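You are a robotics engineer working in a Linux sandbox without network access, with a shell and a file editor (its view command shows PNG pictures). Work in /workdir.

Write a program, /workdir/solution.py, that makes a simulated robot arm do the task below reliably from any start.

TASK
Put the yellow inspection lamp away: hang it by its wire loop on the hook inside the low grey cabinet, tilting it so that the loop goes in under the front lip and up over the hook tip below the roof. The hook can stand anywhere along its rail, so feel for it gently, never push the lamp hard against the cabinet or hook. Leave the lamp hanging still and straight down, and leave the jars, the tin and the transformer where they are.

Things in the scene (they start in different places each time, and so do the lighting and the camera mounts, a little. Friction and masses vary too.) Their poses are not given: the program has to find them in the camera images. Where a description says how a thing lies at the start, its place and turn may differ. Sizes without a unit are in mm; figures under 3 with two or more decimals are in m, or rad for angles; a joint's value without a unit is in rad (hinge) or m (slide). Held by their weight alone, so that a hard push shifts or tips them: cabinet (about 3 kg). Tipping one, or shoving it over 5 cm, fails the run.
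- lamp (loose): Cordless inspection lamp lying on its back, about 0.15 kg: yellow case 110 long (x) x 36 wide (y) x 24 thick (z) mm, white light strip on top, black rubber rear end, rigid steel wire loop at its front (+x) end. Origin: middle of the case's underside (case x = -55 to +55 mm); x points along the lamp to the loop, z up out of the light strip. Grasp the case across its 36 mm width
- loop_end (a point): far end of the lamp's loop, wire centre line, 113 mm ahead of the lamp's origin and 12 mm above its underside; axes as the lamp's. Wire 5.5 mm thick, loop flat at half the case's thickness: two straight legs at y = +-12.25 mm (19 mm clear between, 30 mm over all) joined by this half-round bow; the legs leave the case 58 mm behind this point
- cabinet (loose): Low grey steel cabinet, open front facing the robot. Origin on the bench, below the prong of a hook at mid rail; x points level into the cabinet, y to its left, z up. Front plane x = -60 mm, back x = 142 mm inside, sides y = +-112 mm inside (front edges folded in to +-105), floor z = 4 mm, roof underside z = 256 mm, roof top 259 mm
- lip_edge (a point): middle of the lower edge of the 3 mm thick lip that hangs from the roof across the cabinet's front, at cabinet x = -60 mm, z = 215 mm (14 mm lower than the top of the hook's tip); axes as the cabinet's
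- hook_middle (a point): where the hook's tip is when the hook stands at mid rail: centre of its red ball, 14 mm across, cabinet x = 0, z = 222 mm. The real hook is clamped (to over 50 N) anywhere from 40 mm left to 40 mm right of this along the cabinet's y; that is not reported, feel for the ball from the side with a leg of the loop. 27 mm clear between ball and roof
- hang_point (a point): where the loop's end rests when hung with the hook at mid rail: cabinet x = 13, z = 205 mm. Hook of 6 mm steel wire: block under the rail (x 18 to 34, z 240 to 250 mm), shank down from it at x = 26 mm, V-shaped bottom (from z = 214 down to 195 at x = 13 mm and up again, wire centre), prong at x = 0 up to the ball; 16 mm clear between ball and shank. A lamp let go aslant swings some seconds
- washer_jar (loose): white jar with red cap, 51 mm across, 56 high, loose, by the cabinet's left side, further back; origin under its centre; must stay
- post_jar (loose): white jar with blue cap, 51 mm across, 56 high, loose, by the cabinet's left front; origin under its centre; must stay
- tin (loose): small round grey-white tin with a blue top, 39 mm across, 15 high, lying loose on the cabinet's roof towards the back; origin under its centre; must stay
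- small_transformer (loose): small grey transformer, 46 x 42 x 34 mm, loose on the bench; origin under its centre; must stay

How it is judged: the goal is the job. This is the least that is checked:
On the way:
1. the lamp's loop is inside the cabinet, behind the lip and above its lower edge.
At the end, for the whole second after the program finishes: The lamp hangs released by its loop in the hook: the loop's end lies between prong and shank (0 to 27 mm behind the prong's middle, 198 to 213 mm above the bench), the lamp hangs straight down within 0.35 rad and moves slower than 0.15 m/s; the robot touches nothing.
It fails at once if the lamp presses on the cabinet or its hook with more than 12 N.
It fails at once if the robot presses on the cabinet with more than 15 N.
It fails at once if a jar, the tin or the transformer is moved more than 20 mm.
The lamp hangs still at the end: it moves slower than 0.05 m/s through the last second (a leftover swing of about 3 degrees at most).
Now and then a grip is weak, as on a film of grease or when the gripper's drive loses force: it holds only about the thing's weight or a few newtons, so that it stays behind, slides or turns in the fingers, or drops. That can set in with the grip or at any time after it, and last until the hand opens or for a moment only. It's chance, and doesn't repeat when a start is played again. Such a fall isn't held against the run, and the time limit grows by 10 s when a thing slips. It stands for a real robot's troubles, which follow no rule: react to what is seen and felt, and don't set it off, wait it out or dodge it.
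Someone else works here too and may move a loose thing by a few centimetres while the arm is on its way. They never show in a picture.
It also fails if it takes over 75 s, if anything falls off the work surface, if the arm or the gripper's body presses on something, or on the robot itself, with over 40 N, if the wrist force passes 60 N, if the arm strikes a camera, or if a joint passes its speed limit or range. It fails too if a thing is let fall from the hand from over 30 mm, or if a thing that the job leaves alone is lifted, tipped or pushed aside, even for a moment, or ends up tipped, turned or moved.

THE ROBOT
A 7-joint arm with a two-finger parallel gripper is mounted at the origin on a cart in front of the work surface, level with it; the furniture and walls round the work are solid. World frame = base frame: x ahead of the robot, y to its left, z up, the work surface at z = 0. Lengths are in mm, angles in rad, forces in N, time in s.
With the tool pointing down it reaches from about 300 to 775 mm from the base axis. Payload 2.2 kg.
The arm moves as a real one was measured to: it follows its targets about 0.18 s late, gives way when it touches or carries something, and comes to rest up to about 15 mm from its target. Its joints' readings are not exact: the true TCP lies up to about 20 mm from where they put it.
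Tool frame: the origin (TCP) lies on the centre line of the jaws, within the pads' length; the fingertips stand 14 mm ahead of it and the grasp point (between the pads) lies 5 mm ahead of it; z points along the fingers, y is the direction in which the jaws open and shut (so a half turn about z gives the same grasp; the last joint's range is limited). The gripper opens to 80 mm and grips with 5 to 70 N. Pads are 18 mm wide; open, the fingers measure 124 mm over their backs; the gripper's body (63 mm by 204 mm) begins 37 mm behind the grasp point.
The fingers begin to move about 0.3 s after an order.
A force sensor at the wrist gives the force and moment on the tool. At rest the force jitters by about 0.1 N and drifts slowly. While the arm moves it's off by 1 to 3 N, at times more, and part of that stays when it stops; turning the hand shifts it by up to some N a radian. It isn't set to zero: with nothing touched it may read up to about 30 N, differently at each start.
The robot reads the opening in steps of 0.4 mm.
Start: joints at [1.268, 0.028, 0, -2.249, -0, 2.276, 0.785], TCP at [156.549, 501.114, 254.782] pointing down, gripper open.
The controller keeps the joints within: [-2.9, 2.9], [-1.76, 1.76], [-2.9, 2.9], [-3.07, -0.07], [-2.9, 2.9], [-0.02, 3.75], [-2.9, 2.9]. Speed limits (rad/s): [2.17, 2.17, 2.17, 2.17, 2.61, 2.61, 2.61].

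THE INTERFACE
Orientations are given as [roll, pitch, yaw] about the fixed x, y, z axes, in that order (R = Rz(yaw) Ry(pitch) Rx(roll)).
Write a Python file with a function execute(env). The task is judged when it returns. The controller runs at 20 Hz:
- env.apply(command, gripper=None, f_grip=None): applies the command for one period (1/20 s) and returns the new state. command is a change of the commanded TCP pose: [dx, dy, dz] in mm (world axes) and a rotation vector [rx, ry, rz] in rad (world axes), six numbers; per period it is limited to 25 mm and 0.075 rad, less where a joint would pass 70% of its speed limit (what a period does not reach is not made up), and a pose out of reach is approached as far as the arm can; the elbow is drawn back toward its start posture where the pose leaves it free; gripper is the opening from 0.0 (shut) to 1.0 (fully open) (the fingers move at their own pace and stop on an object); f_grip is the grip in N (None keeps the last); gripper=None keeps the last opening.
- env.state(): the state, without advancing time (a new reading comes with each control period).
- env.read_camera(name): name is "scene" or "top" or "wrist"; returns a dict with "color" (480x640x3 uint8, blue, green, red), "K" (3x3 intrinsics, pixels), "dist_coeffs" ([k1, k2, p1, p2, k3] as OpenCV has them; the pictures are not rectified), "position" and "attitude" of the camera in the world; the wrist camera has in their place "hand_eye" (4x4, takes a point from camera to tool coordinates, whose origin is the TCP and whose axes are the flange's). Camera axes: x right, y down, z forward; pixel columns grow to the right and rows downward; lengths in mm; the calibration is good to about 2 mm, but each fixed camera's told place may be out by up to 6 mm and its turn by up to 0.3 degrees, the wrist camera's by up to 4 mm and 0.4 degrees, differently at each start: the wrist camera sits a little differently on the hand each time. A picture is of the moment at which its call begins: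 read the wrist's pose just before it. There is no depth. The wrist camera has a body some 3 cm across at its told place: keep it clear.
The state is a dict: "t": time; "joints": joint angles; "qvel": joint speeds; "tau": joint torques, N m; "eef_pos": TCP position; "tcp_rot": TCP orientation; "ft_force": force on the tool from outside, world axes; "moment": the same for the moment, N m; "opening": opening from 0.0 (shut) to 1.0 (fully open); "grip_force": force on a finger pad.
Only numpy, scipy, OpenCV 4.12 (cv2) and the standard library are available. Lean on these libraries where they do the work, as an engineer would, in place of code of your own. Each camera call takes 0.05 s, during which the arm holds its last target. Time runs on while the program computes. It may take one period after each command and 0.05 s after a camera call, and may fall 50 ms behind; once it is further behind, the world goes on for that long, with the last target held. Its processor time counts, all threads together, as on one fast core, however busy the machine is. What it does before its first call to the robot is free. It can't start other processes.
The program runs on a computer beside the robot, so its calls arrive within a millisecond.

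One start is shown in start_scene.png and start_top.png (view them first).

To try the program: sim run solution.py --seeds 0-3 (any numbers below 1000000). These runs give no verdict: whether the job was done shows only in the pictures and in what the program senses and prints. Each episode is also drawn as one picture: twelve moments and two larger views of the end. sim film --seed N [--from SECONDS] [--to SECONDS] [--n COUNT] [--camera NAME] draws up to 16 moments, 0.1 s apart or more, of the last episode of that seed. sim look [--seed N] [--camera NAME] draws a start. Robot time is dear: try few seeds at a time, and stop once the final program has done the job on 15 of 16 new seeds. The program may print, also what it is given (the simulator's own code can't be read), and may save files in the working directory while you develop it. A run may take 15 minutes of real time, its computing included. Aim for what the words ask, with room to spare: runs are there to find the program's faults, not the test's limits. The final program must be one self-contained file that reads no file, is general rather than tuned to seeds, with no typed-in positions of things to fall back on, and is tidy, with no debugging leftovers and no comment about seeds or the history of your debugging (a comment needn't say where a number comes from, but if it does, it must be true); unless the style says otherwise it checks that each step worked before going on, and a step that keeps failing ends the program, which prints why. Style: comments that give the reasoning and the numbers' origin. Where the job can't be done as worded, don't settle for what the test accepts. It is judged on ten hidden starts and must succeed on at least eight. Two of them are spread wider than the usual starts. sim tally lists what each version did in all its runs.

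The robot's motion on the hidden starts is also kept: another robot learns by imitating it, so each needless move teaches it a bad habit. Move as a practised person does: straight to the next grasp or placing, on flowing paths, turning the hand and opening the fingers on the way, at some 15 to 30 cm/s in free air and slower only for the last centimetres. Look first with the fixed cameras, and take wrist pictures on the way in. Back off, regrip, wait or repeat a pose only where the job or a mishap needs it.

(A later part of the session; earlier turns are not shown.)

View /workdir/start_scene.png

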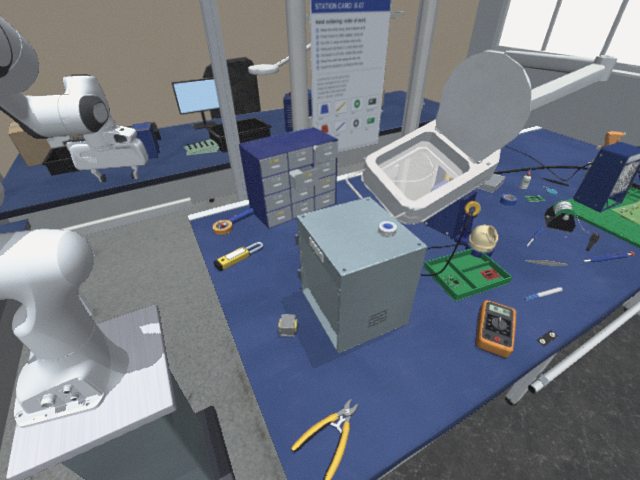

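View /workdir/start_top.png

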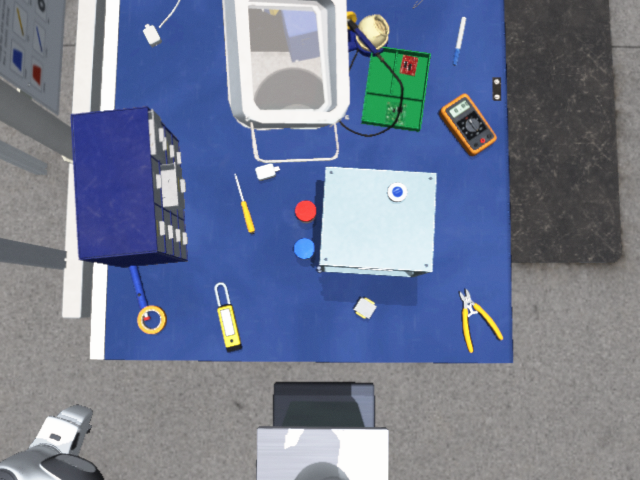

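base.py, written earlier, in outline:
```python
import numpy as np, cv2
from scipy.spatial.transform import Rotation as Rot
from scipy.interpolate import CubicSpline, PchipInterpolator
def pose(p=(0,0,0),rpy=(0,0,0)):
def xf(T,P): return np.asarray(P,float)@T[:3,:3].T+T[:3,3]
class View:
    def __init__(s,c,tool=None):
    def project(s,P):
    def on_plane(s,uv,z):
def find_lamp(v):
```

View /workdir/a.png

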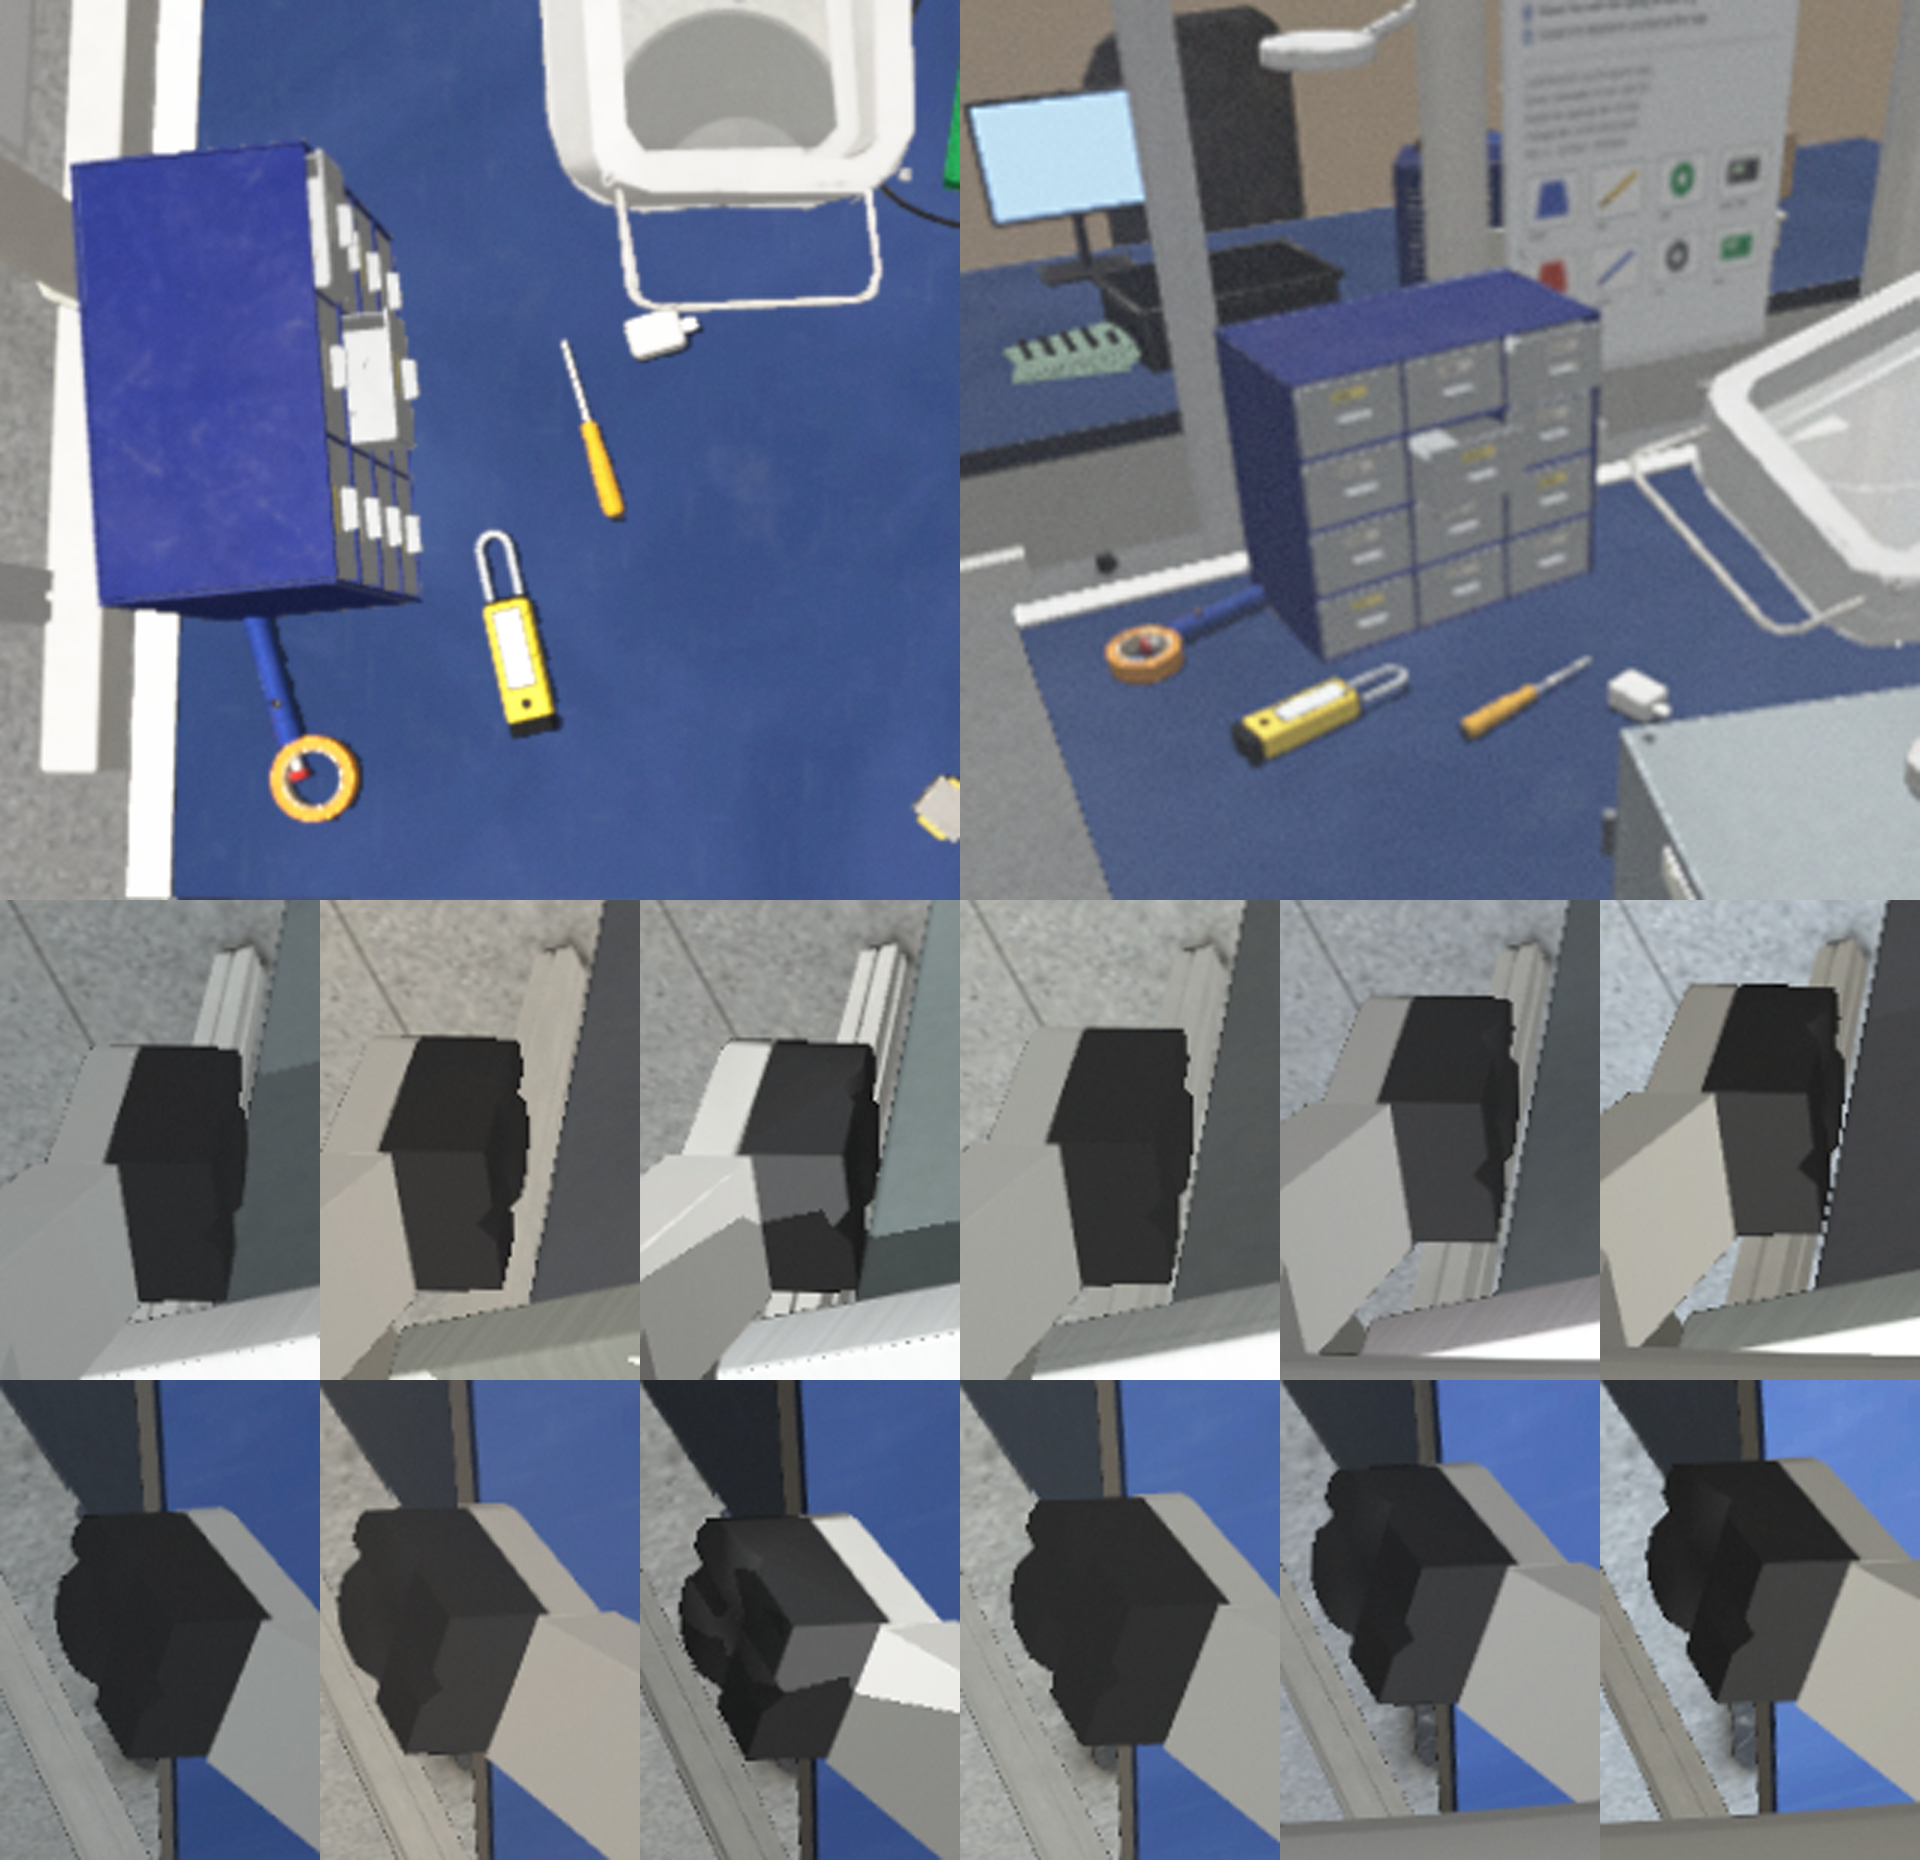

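```bash
cd /workdir; python3 - <<'E'
import pickle,cv2,numpy as np
from base import *
from scipy.optimize import least_squares as ls
np.set_printoptions(precision=2,suppress=True)
O=[pickle.load(open(f'd/s{i}.pkl','rb')) for i in range(6)]
t,s=View(O[0]['top']),View(O[0]['scene'])
for n,a,b in[('box top near',(335,581),(1292,385)),('box bottom',(420,600),(1325,658)),('box top far',(305,143),(1598,313)),('box top left',(101,604),(1218,333)),('handleL',(640,303),(1636,460)),('handleR',(872,293),(1785,632)),('magL',(590,170),(1715,390)),('tape',(314,778),(1143,648))]:
    a=(np.array(a)+.5)/3-.5+[50,60];b=(np.array(b)-[960,0]+.5)/4-.5+[190,60]
    r=ls(lambda P:np.r_[t.project(P)-a,s.project(P)-b],[500,200,100.]);print(n,r.x,r.fun)
Lp=[[(139,1047),(105,1163),(119,1164),(139,1300)],[(418,1037),(379,1151),(393,1152),(416,1290)],[(774,1041),(738,1154),(751,1156),(772,1290)],[(1085,1028),(1046,1143),(1060,1144),(1083,1285)],[(1414,996),(1378,1102),(1392,1103),(1412,1241)],[(1737,985),(1702,1091),(1715,1093),(1736,1234)]]
Rp=[[(187,1511),(272,1618),(262,1620),(208,1758)],[(468,1507),(549,1613),(538,1615),(487,1753)],[(810,1517),(891,1623),(880,1626),(826,1759)],[(1143,1497),(1230,1604),(1218,1606),(1164,1744)],[(1437,1465),(1518,1565),(1508,1567),(1459,1703)],[(1778,1461),(1861,1559),(1850,1561),(1798,1701)]]
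def f(p):
    w,y1,y2,y3,zb=p[:5];R=[]
    for i,o in enumerate(O):
        v=View(o['wrist'],pose(p[5+3*i:8+3*i]))
        for sg,pts,x0 in((-1,Lp,180),(1,Rp,495)):
            uv=(np.array(pts[i])-[320*i,0]+.5)/[320/107,3]-.5+[x0,320]
            R.append((v.project([(w,sg*y1,13.9),(w,sg*y2,zb),(w,sg*y3,zb),(-w,sg*y3,zb)])-uv).ravel())
    return np.concatenate(R+[p[5:]/20,[(w-8.75)*20]])
r=ls(f,np.r_[9,47,47,46,-4,np.zeros(18)]);print(r.x[:5],r.x[5:].reshape(-1,3),r.fun.std())
E
```

```text
box top near [559.95 337.84 278.14] [-0.06  0.2   0.33 -0.03]
box bottom [560.29 337.27  14.12] [-0.09  0.28  0.44 -0.04]
box top far [862.31 367.05 275.96] [-0.17  0.33  0.64 -0.07]
box top left [544.27 498.23 274.39] [-0.02  0.09  0.16 -0.02]
handleL [757.66 136.16 249.29] [ 0.2  -0.37 -0.6   0.07]
handleR [781.21 -28.59 180.82] [ 0.39 -0.62 -0.91  0.11]
magL [845.61 168.56 275.41] [ 0.48 -0.79 -1.39  0.17]
tape [413.84 419.1   23.93] [-0.16  0.77  1.18 -0.11]
[ 8.99 36.47 38.51 37.4   7.59] [[57.36  7.71 74.61]
 [54.97 11.21 75.3 ]
 [58.69  8.66 74.68]
 [53.95  8.73 74.59]
 [55.79  8.58 73.24]
 [53.29  7.87 72.96]] 61.900094920664614
```

```bash
cd /workdir; python3 - <<'E'
import pickle,cv2,numpy as np
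from base import *
from scipy.optimize import least_squares as ls
np.set_printoptions(precision=2,suppress=True)
O=[pickle.load(open(f'd/s{i}.pkl','rb')) for i in range(6)]
Lp=[[(139,1047),(105,1163),(119,1164),(139,1300)],[(418,1037),(379,1151),(393,1152),(416,1290)],[(774,1041),(738,1154),(751,1156),(772,1290)],[(1085,1028),(1046,1143),(1060,1144),(1083,1285)],[(1414,996),(1378,1102),(1392,1103),(1412,1241)],[(1737,985),(1702,1091),(1715,1093),(1736,1234)]]
Rp=[[(187,1511),(272,1618),(262,1620),(208,1758)],[(468,1507),(549,1613),(538,1615),(487,1753)],[(810,1517),(891,1623),(880,1626),(826,1759)],[(1143,1497),(1230,1604),(1218,1606),(1164,1744)],[(1437,1465),(1518,1565),(1508,1567),(1459,1703)],[(1778,1461),(1861,1559),(1850,1561),(1798,1701)]]
def f(p):
    w,y1,y2,y3,zb=p[:5];R=[]
    for i,o in enumerate(O):
        v=View(o['wrist'],pose(p[5+3*i:8+3*i]))
        for sg,pts,x0,y0 in((-1,Lp,180,900),(1,Rp,495,1380)):
            uv=(np.array(pts[i])-[320*i,y0]+.5)/[320/107,3]-.5+[x0,320]
            R.append((v.project([(w,sg*y1,13.9),(w,sg*y2,zb),(w,sg*y3,zb),(-w,sg*y3,zb)])-uv).ravel())
    return np.concatenate(R+[p[5:]/20,[(w-8.75)*20]])
r=ls(f,np.r_[9,47,47,46,-4,np.zeros(18)]);print(r.x[:5],r.x[5:].reshape(-1,3),r.fun.std())
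L=pickle.load(open('d/r5.pkl','rb'))['c']
V=[View(L[i][2],pose(L[i][1]['eef_pos'],L[i][1]['tcp_rot'])@pose(r.x[-3:])) for i in(2,3,4)]
def tri(n,uv):
    q=ls(lambda P:np.concatenate([v.project(P)-u for v,u in zip(V,uv)]),[500,130,20.]);print(n,q.x,q.fun)
tri('button',[(348,238.5),(372.5,345.5),(405,437)])
tri('frameL',[(329,262),(338,385)]);tri('frameR',[(369,261),(408,384)])
for u in [(347,197),(347,218),(348,238.5),(352,382.5),(352,386),(353,469)]: print(V[0].on_plane(u,24))
E
```

```text
[ 8.75 49.09 49.   47.91 -0.65] [[ 0.99 -1.36  6.27]
 [ 0.44  2.72  5.77]
 [ 2.04 -0.33  4.99]
 [-1.3  -0.14  6.53]
 [-1.44 -0.02  1.81]
 [-3.47 -0.85  3.03]] 0.49778419333253293
button [505.58 129.96  25.04] [ 2.23 -1.47  0.72  0.65 -1.6   0.1 ]
frameL [514.52 113.37  22.06] [ 1.01 -0.07 -0.59  0.03]
frameR [523.17 135.95  23.03] [ 1.92 -0.61 -1.14  0.33]
[[483.24 137.59  24.  ]]
[[494.59 132.71  24.  ]]
[[505.89 128.5   24.  ]]
[[585.66  97.11  24.  ]]
[[587.63  96.28  24.  ]]
[[635.83  76.68  24.  ]]
```

```bash
cd /workdir; python3 - <<'E'
import pickle,cv2,numpy as np
from base import *
from scipy.optimize import least_squares as ls
np.set_printoptions(precision=2,suppress=True)
O=[pickle.load(open(f'd/s{i}.pkl','rb')) for i in range(6)]
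Lp=[[(139,1047),(105,1163),(119,1164),(139,1300)],[(418,1037),(379,1151),(393,1152),(416,1290)],[(774,1041),(738,1154),(751,1156),(772,1290)],[(1085,1028),(1046,1143),(1060,1144),(1083,1285)],[(1414,996),(1378,1102),(1392,1103),(1412,1241)],[(1737,985),(1702,1091),(1715,1093),(1736,1234)]]
Rp=[[(187,1511),(272,1618),(262,1620),(208,1758)],[(468,1507),(549,1613),(538,1615),(487,1753)],[(810,1517),(891,1623),(880,1626),(826,1759)],[(1143,1497),(1230,1604),(1218,1606),(1164,1744)],[(1437,1465),(1518,1565),(1508,1567),(1459,1703)],[(1778,1461),(1861,1559),(1850,1561),(1798,1701)]]
def f(p):
    w,y1,y2,y3,zb,zt,w2=p[:7];R=[]
    M=lambda sg,d:[(w2,sg*(y1-d),zt),(w,sg*(y2-d),zb),(w,sg*(y3-d),zb),(-w,sg*(y3-d),zb)]
    for i,o in enumerate(O):
        v=View(o['wrist'],pose(p[7+3*i:10+3*i]))
        for sg,pts,x0,y0 in((-1,Lp,180,900),(1,Rp,495,1380)):
            uv=(np.array(pts[i])-[320*i,y0]+.5)/[320/107,3]-.5+[x0,320]
            R.append((v.project(M(sg,0))-uv).ravel())
    for sg,q in((-1,[(527,1205),(520,1385),(543,1387),(549,1625)]),(1,[(1437,1200),(1537,1372),(1516,1376),(1450,1612)])):
        R.append((v.project(M(sg,22.3))-((np.array(q)-[420,960]+.5)/5-.5+[280,300])).ravel())
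    return np.concatenate(R+[p[7:]/20])
r=ls(f,np.r_[9,47,47,46,-4,14,9,np.zeros(18)]);print(r.x[:7],r.x[7:].reshape(-1,3),r.fun.std())
E
```

```text
[ 8.75 49.11 48.89 47.79 -5.55  9.18  8.55] [[ 0.81 -1.32  1.53]
 [ 0.26  2.75  1.03]
 [ 1.86 -0.29  0.26]
 [-1.48 -0.1   1.79]
 [-1.62  0.02 -2.92]
 [-3.65 -0.8  -1.7 ]] 0.47674342591796054
```

```bash
cd /workdir; cat > p1.py <<'E'
"""Hang the inspection lamp by its loop on the hook inside the cabinet.

Plan: find lamp and cabinet from above, refine each with wrist pictures on the way in, take
the lamp by its rear end, push the loop up under the lip, feel for the ball from the left, lift
the loop over it, lower it into the V, let go, and watch until the lamp hangs still.

Why this grasp: the gripper's body (204 mm) cannot enter the cabinet (210 mm) off centre, so the
hand stays outside and holds the lamp as far from the loop as it can. Joint 6 cannot tip the hand
much more than 30 degrees this low and near, so the hand leans towards the loop when it grasps and
is nearly upright when the lamp points upward. The wrist camera would then meet the lip, so the
hand is turned with the camera on the robot's side.

Lengths are in mm, angles in rad, forces in N. Poses are 4x4 matrices. The lamp's frame here is
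the task's, moved up to half the case's thickness, so that it also fits a lamp lying face down.
"""
import itertools

import cv2
import numpy as np
from scipy.interpolate import CubicHermiteSpline, PchipInterpolator
from scipy.ndimage import gaussian_filter1d
from scipy.spatial.transform import Rotation

cv2.setNumThreads(1)  # the processor time of all threads counts against the control period
inv, norm, rad = np.linalg.inv, np.linalg.norm, np.radians

# Sizes from the task's description.
PERIOD = 0.05
LOOP_END = np.array([113.0, 0.0, 0.0])  # in the lamp's frame
FRONT, BACK, SIDE, ROOF = -60.0, 145.0, 115.0, 259.0  # cabinet outside: inside plus 3 mm of sheet
BALL_Z = 222.0
RAIL = 40.0  # the hook's travel to either side
HANG_X, HANG_Z = 13.0, 205.0
LEG_TO_BALL = 12.25 + 2.75 + 7.0  # loop's axis to ball's centre when a leg touches it from outside


class Failure(Exception):
    """A step did not work; the message says why."""


class Slipped(Failure):
    """The lamp is no longer held as it was grasped."""


# ---------------------------------------------------------------- poses

def pose(position=(0, 0, 0), rpy=(0, 0, 0)):
    T = np.eye(4)
    T[:3, :3] = Rotation.from_euler("xyz", rpy).as_matrix()
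    T[:3, 3] = position
    return T


def coordinates(T):
    """[x, y, z, roll, pitch, yaw] of a pose."""
    return np.r_[T[:3, 3], Rotation.from_matrix(T[:3, :3]).as_euler("xyz")]


def transform(T, points):
    return np.asarray(points, float) @ T[:3, :3].T + T[:3, 3]


def moved(T, change):
    """T shifted by change[:3] and turned about its own origin by the rotation vector change[3:]."""
    out = T.copy()
    out[:3, :3] = Rotation.from_rotvec(change[3:]).as_matrix() @ T[:3, :3]
    out[:3, 3] += change[:3]
    return out


def difference(A, B):
    """The change for which moved(B, change) is A."""
    return np.r_[A[:3, 3] - B[:3, 3], Rotation.from_matrix(A[:3, :3] @ B[:3, :3].T).as_rotvec()]


def limited(change, shift, turn):
    return change / max(1.0, norm(change[:3]) / shift, norm(change[3:]) / turn)


def wrapped(angle):
    return (angle + np.pi) % (2 * np.pi) - np.pi


def corners(xs, ys, zs):
    return np.array(list(itertools.product(xs, ys, zs)), float)


def spread(shift, turn):
    """Covariance of a pose from standard deviations in mm and degrees (one or three of each)."""
    return np.diag(np.r_[np.broadcast_to(shift, 3), rad(np.broadcast_to(turn, 3))] ** 2)


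# ---------------------------------------------------------------- pictures

class View:
    """A picture together with the pose of the camera that took it."""

    def __init__(self, shot, camera):
        self.shot, self.image, self.camera = shot, shot["color"], camera
        self.K = np.array(shot["K"], float)
        self.distortion = np.array(shot["dist_coeffs"], float)
        self.hidden = np.zeros(self.image.shape[:2], np.uint8)  # pixels that the hand covers

    def project(self, points):
        local = transform(inv(self.camera), points)
        # Far outside the picture the distortion polynomial folds back, so such points are held off.
        flat = np.clip(local[..., :2] / np.maximum(local[..., 2:], 1.0), -1.3, 1.3)
        # Written out because cv2.projectPoints also builds a Jacobian, too slow for whole grids.
        k1, k2, p1, p2, k3 = self.distortion
        r2 = (flat ** 2).sum(-1, keepdims=True)
        scale = 1 + r2 * (k1 + r2 * (k2 + r2 * k3)) + 2 * (flat @ [[p2], [p1]])
        return (flat * scale + r2 * [p2, p1]) * np.diag(self.K)[:2] + self.K[:2, 2]

    def on_plane(self, pixels, z):
        """World x, y at which the pixels' rays reach the height z."""
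        flat = cv2.undistortPoints(np.float64(pixels).reshape(-1, 1, 2), self.K, self.distortion)
        rays = np.c_[flat.reshape(-1, 2), np.ones(len(flat))] @ self.camera[:3, :3].T
        eye = self.camera[:3, 3]
        return np.float32(eye[:2] + rays[:, :2] * (z - eye[2]) / np.minimum(rays[:, 2:], -1e-3))

    def colours(self, pixels):
        return cv2.remap(self.image, np.float32(pixels), None, cv2.INTER_LINEAR).astype(np.float32)

    def shows(self, pixels):
        return cv2.remap(self.hidden, np.float32(pixels), None, cv2.INTER_LINEAR, borderValue=255) == 0

    def hide(self, points):
        hull = cv2.convexHull(np.int32(self.project(points)))
        cv2.fillConvexPoly(self.hidden, hull, 255)

    def yellow(self):
        """The lamp's lemon yellow; the orange of tape and multimeter lies below this hue."""
        return cv2.inRange(cv2.cvtColor(self.image, cv2.COLOR_BGR2HSV), (20, 80, 50), (38, 255, 255))


# What changes across an edge. Each cue is scaled so that a true edge is a step of the order of 1.
# The signed ones fall from inside to outside, and the first two hardly respond to shadows.
def yellowness(bgr):
    return (bgr[..., 2] - bgr[..., 0]) / 150


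def greyness(bgr):
    return 3 * (bgr[..., 2] - bgr[..., 0]) / (bgr[..., 2] + bgr[..., 0] + 10)  # the mat is blue


def darkness(bgr):
    return -np.sqrt(bgr.max(-1)) / 4


def shade(bgr):
    return 4 * np.log(bgr.sum(-1) + 30)  # unsigned: either face of a fold may be the lighter


class Edges:
    """Straight edges of a thing, as sample points. An edge is (start, end, cue, outward, rounding).
    A sharp edge has rounding None. A rounded one, given by its axis, has (radius, normal of the
    second face) and counts only where it forms the thing's outline."""

    def __init__(self, edges, spacing):
        rows = []
        for index, (start, end, cue, outward, rounding) in enumerate(edges):
            line = np.subtract(end, start)
            radius, other = rounding or (0.0, outward)
            for share in np.linspace(0, 1, max(4, int(norm(line) / spacing))):
                rows.append((start + share * line, line / norm(line), outward, other, radius, index))
        self.point, self.along, self.outward, self.other, self.radius, self.index = map(np.array, zip(*rows))
        self.cue = np.array([edges[i][2] for i in self.index])

    def match(self, view, T, reach):
        """Search `reach` pixels to both sides of every visible sample. Returns, for the samples
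        found: points, their normals and pixels in the picture, edge numbers; and the count sought."""
        across = np.cross(self.along, self.point - transform(inv(T), view.camera[:3, 3]))
        across /= norm(across, axis=1, keepdims=True)
        across *= np.where((across * (self.outward + self.other)).sum(1, keepdims=True) < 0, -1, 1)
        outline = np.minimum((across * self.outward).sum(1), (across * self.other).sum(1)) >= 0
        points = self.point + across * self.radius[:, None]
        pixels, ahead, beside = view.project(transform(T, [points, points + self.along, points + across]))
        tangent = (ahead - pixels) / (norm(ahead - pixels, axis=1, keepdims=True) + 1e-9)
        normal = tangent[:, ::-1] * [1, -1]
        normal *= np.sign((normal * (beside - pixels)).sum(1, keepdims=True))

        steps = np.arange(-reach - 2, reach + 3)
        scan = pixels[:, None] + normal[:, None] * steps[:, None]
        colours = sum(view.colours(scan + k * tangent[:, None]) for k in (-1.5, 0, 1.5)) / 3
        slope = np.zeros(scan.shape[:2])
        for cue in set(self.cue):
            rows = self.cue == cue
            fall = -gaussian_filter1d(cue(colours[rows]), 0.9, axis=1, order=1, mode="nearest")
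            slope[rows] = np.abs(fall) if cue is shade else fall
        shown = cv2.erode(np.uint8(view.shows(scan)), np.ones((1, 5), np.uint8)) > 0
        sought = outline & shown[:, reach + 2]
        peak = (slope * shown)[:, 2:-2].argmax(1) + 2
        rows = np.arange(len(peak))
        before, top, after = (slope[rows, peak + k] for k in (-1, 0, 1))
        found = sought & shown[rows, peak] & (top > 0.08) & (top >= before) & (top >= after)
        offset = steps[peak] + 0.5 * (after - before) / np.maximum(2 * top - before - after, 1e-6)
        seen = pixels + normal * offset[:, None]
        return points[found], normal[found], seen[found], self.index[found], sought.sum()

    def fit(self, view, guess, covariance, reaches):
        """Robust Gauss-Newton fit of the pose with the guess as prior (a Kalman update). Returns
        the pose, its covariance and the share of the samples sought that lie on a picture edge."""
        noise = 1.5  # pixels: more than one sample's scatter, since neighbours err together
        nudges = np.diag([0.1] * 3 + [1e-3] * 3)
        T, prior = guess, inv(covariance)
        for reach in reaches:
            points, normal, seen, _, sought = self.match(view, T, reach)
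            if len(points) < 12:
                return guess, covariance, 0.0
            for tolerance in (reach / 2, reach / 4, reach / 6):
                trials = [transform(moved(T, nudge), points) for nudge in (np.zeros(6), *nudges)]
                errors = ((view.project(trials) - seen) * normal).sum(-1)
                error, J = errors[0], (errors[1:] - errors[0]).T / np.diag(nudges)
                weight = 1 / (1 + (error / tolerance) ** 2) / noise ** 2
                information = prior + (J.T * weight) @ J
                pull = (J.T * weight) @ error + prior @ difference(T, guess)
                T = moved(T, -np.linalg.solve(information, pull))
        return T, inv(information), np.sum(np.abs(error) < 1.5) / sought


def pad_edges():
    """The dark pads of the open fingers in the tool frame, as measured in wrist pictures."""
    edges = []
    for s in (-1, 1):
        edges += [((8.6, s * 49.1, 7.5), (8.7, s * 48.9, -4), darkness, (0, s, 0), None),
                  ((7, s * 47.8, -5.55), (-7, s * 47.8, -5.55), darkness, (0, s, 0), None),
                  ((8.55, s * 42, 9.2), (8.55, s * 48, 9.2), darkness, (1, 0, 0), None),
                  ((-8.75, s * 42, -5.55), (-8.75, s * 47, -5.55), darkness, (-1, 0, 0), None)]
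    return Edges(edges, 1.0)


RUBBER_END, RUBBER_SEAM, CASE_END = -55.5, -43.0, 55.0  # along the lamp; rubber measured in pictures


def lamp_edges():
    """Outline of the yellow case and of the black rubber end, and the seam between the two."""
    r, edges = 3.0, []
    for s in (-1, 1):
        z, face = s * (12 - r), (r, (0, 0, s))
        edges += [((RUBBER_SEAM + 3, t * (18 - r), z), (CASE_END - 5, t * (18 - r), z), yellowness, (0, t, 0), face)
                  for t in (-1, 1)]
        edges += [((CASE_END - r, -13, z), (CASE_END - r, 13, z), yellowness, (1, 0, 0), face),
                  ((RUBBER_END + r, -13, z), (RUBBER_END + r, 13, z), darkness, (-1, 0, 0), face)]
    edges.append(((RUBBER_SEAM, -13, 12), (RUBBER_SEAM, 13, 12), yellowness, (-1, 0, 0), None))
    return Edges(edges, 1.5)


def cabinet_edges():
    """What the wrist camera sees of the cabinet: its outline on the mat and the folds inside."""
    edges = [((FRONT, -110, 0), (FRONT, 110, 0), greyness, (0, 0, -1), None),
             ((142, -100, 4), (142, 60, 4), shade, (0, 0, 1), None),
             ((-40, -112, 4), (135, -112, 4), shade, (0, -1, 0), None),
             ((142, -112, 10), (142, -112, 150), shade, (0, -1, 0), None)]
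    for s in (-1, 1):
        edges += [((FRONT, s * SIDE, 3), (FRONT, s * SIDE, 200), greyness, (0, s, 0), (0.0, (-1, 0, 0))),
                  ((FRONT, s * 105, 8), (FRONT, s * 105, 200), shade, (0, s, 0), None)]
    edges.append(((FRONT + 3, SIDE, 0), (BACK, SIDE, 0), greyness, (0, 1, 0), (0.0, (0, 0, -1))))
    return Edges(edges, 5.0)


PADS, LAMP, CABINET = pad_edges(), lamp_edges(), cabinet_edges()


def find_lamp(view):
    """Pose of the lamp lying on the bench, from a yellow patch of its size; None if none shows."""
    mask = cv2.morphologyEx(view.yellow(), cv2.MORPH_CLOSE, np.ones((3, 3), np.uint8))
    best, best_fill = None, 0.78  # the pliers' and screwdriver's handles fill their rectangles less
    for contour in cv2.findContours(mask, cv2.RETR_EXTERNAL, cv2.CHAIN_APPROX_NONE)[0]:
        if len(contour) < 50:
            continue
        outline = view.on_plane(contour, 21.0)
        centre, (length, width), angle = cv2.minAreaRect(outline)
        if length < width:
            length, width, angle = width, length, angle + 90
        if 84 < length < 122 and 20 < width < 56 and cv2.contourArea(outline) > best_fill * length * width:
            best_fill, best = cv2.contourArea(outline) / (length * width), (centre, rad(angle), width)
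    if best is None:
        return None
    centre, yaw, width = best
    ends = [pose((*centre, 12), (0, 0, a)) @ pose((-(CASE_END + RUBBER_SEAM) / 2, 0, 0)) for a in (yaw, yaw + np.pi)]
    # The rear is the end where black rubber, not the blue mat, adjoins the yellow.
    rubber = corners((-52, -50, -48), (-5, 0, 5), (10,))
    lamp = min(ends, key=lambda T: view.colours(view.project(transform(T, [rubber]))).max(-1).mean())
    on_side = width < 30  # halfway between the case's thickness and its width
    return lamp @ pose((0, 0, 6), (np.pi / 2, 0, 0)) if on_side else lamp


def find_cabinet(view):
    """Pose of the cabinet from its roof in the top picture: a light grey rectangle of known size."""
    def roof_pixels(T, xs, ys):
        X, Y = np.meshgrid(xs, ys, indexing="ij")
        return np.float32(view.project(transform(T, np.dstack([X, Y, np.full_like(X, ROOF)]))))

    # Roughly: the greyest roof-sized square over the part of the bench that the arm can reach.
    xs, ys = np.arange(360.0, 920, 8), np.arange(-520.0, 330, 8)
    grey = cv2.inRange(cv2.cvtColor(view.image, cv2.COLOR_BGR2HSV), (0, 0, 85), (180, 70, 255))
    grey = cv2.remap(grey, roof_pixels(np.eye(4), xs, ys), None, cv2.INTER_NEAREST)
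    cover = cv2.blur(grey / 255, (27, 25), borderType=cv2.BORDER_CONSTANT)
    i, j = np.unravel_index(cover.argmax(), cover.shape)
    if cover[i, j] < 0.7:
        raise Failure("the top camera does not show the cabinet")
    # Finely: the turn at which two pairs of opposite brightness steps lie the roof's size apart.
    cell, half = 2.5, 72
    grid = np.arange(-half, half + 1) * cell
    red = view.colours(roof_pixels(pose((xs[i], ys[j], 0)), grid, grid))[..., 2].copy()
    depth, width = round((BACK - FRONT) / cell), round(2 * SIDE / cell)
    candidates = []
    for degrees in np.arange(-40, 40.1, 0.5):
        turned = cv2.warpAffine(red, cv2.getRotationMatrix2D((half, half), -degrees, 1), red.shape)
        along, across = np.gradient(turned[:, 36:-36].mean(1)), np.gradient(turned[40:-40].mean(0))
        along, across = along[:-depth] - along[depth:], across[:-width] - across[width:]
        candidates.append((along.max() + across.max(), degrees, grid[along.argmax()], grid[across.argmax()]))
    _, degrees, front, right = max(candidates)
    return pose((xs[i], ys[j], 0), (0, 0, rad(degrees))) @ pose((front - FRONT, right + SIDE, 0))


def search_cabinet(view, guess):
    """Shift the guess over the bench until the picture is grey just inside the cabinet's front
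    and blue just outside it. This covers the arm's own error and a cabinet that has been moved."""
    ys, zs = np.linspace(-108, 108, 16), np.linspace(4, 40, 6)
    inside = np.r_[corners((FRONT + 3,), ys, (2,)), corners((FRONT,), (4 - SIDE, SIDE - 4), zs)]
    outside = np.r_[corners((FRONT - 5,), ys, (0,)), corners((FRONT,), (-4 - SIDE,), zs),
                    corners(FRONT + zs, (SIDE + 4,), (0,))]
    shifts = corners(np.arange(-60, 61, 4), np.arange(-60, 61, 4), (0,))
    pixels = [view.project(transform(guess, shifts[:, None] + points)) for points in (inside, outside)]
    contrast = np.clip(greyness(view.colours(pixels[0])) - greyness(view.colours(pixels[1])), -0.5, 0.5)
    score = (contrast * (view.shows(pixels[0]) & view.shows(pixels[1]))).sum(1)
    return guess @ pose(shifts[np.argmax(score - 0.01 * norm(shifts, axis=1))])  # ties go to the nearest


def find_drawers(view):
    """Footprint of the navy drawer box beside the lamp, which the leaning wrist has to miss.
    Its top is 275 mm high (triangulated with the two fixed cameras). None if it does not show."""
    blue, green, red = cv2.split(cv2.blur(view.image, (3, 3)).astype(np.float32) + 1)
    bluish = blue > 1.3 * red
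    navy = bluish & (blue > 1.3 * green) & (red / green > np.median((red / green)[bluish][::20]) + 0.12)
    navy = cv2.morphologyEx(np.uint8(navy), cv2.MORPH_OPEN, np.ones((9, 9), np.uint8))
    patches = [c for c in cv2.findContours(navy, cv2.RETR_EXTERNAL, cv2.CHAIN_APPROX_NONE)[0]
               if cv2.contourArea(c) > 5000]
    if not patches:
        return None
    # A second, wider opening strips the thin sliver of side wall that shows beside the top.
    top = cv2.drawContours(np.zeros_like(navy), [max(patches, key=cv2.contourArea)], 0, 1, -1)
    top = cv2.morphologyEx(top, cv2.MORPH_OPEN, np.ones((25, 25), np.uint8))
    return cv2.boxPoints(cv2.minAreaRect(view.on_plane(cv2.findNonZero(top)[::7], 275.0))) if top.any() else None
E
cat > t1.py <<'E'
from p1 import *
import pickle,time,glob
np.set_printoptions(precision=2,suppress=True,linewidth=170)
def cd(T): c=coordinates(T);c[3:]*=57.3;return c
def res(M,v,T):
    p,n,s,ix,so=M.match(v,T,3);e=((s-v.project(transform(T,p)))*n).sum(1)
    return ' '.join(f'{i}:{np.median(e[ix==i]):+.2f}({(ix==i).sum()})' for i in np.unique(ix))
def draw(M,v,T):
    im=cv2.resize(v.image,None,fx=2,fy=2);p,n,s,ix,so=M.match(v,T,3)
    im[cv2.resize(v.hidden,None,fx=2,fy=2)>0]//=2
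    for a in v.project(transform(T,M.point)): cv2.circle(im,tuple(np.int32(a*2+1)),1,(0,0,255),-1)
    for a in s: cv2.circle(im,tuple(np.int32(a*2+1)),1,(0,255,0),-1)
    return im
if __name__=='__main__':
  O=[pickle.load(open(f'd/s{i}.pkl','rb')) for i in range(6)]
  for o in O:
    t=View(o['top'],pose(o['top']['position'],o['top']['attitude']));t0=time.process_time()
    print(cd(find_lamp(t)),cd(find_cabinet(t)),find_drawers(t).round().ravel(),time.process_time()-t0)
    w=View(o['wrist'],np.array(o['wrist']['hand_eye']));T,P,q=PADS.fit(w,np.eye(4),spread(3,.1),(22,8,3));print('   ',cd(T),q,res(PADS,w,T))
  HE=inv(T)@w.camera
  for f in sorted(glob.glob('looks/*')):
    v=View(dict(o['top'],color=cv2.imread(f)),t.camera);print(f,cd(find_lamp(v)),cd(find_cabinet(v)),find_drawers(v).round().ravel())
  L=pickle.load(open('d/r5.pkl','rb'))['c']
  def V(i):
    tool=pose(L[i][1]['eef_pos'],L[i][1]['tcp_rot']);v=View(L[i][2],tool@HE);v.hidden[455:]=255;return v,tool
  T=find_lamp(V(2)[0]);P=spread(10,(1,1,3))
  for i in(2,3,4,5):
    v,tool=V(i);t0=time.process_time();T,P,q=LAMP.fit(v,T,P+spread(.5,.1),(12,5,3));print(cd(T),q,res(LAMP,v,T),time.process_time()-t0)
  T=find_cabinet(t);P=spread(10,1)
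  for i in(7,10,11,14,15,16,17):
    v,tool=V(i);v.hide(transform(tool,np.r_[corners((-12,12),(-33,33),(12,)),corners((-14,14),(-46,46),(-32,)),corners((22,),(-19,19),(14,))]));t0=time.process_time()
    if i==7:T=search_cabinet(v,T);print(cd(T))
    T,P,q=CABINET.fit(v,T,P+spread(1,.2),(10,5,3));print(cd(T),round(q,2),res(CABINET,v,T),round(time.process_time()-t0,3))
    if i==7:a=draw(CABINET,v,T)
  cv2.imwrite('a.png',np.vstack([a[400:],draw(CABINET,v,T)[400:]]))
E
OMP_NUM_THREADS=1 python3 t1.py
```

View /workdir/a.png

```text
Traceback (most recent call last):
  File "/workdir/t1.py", line 18, in <module>
    print(cd(find_lamp(t)),cd(find_cabinet(t)),find_drawers(t).round().ravel(),time.process_time()-t0)
                                               ^^^^^^^^^^^^^^^^^^^^^
AttributeError: 'NoneType' object has no attribute 'round'
```

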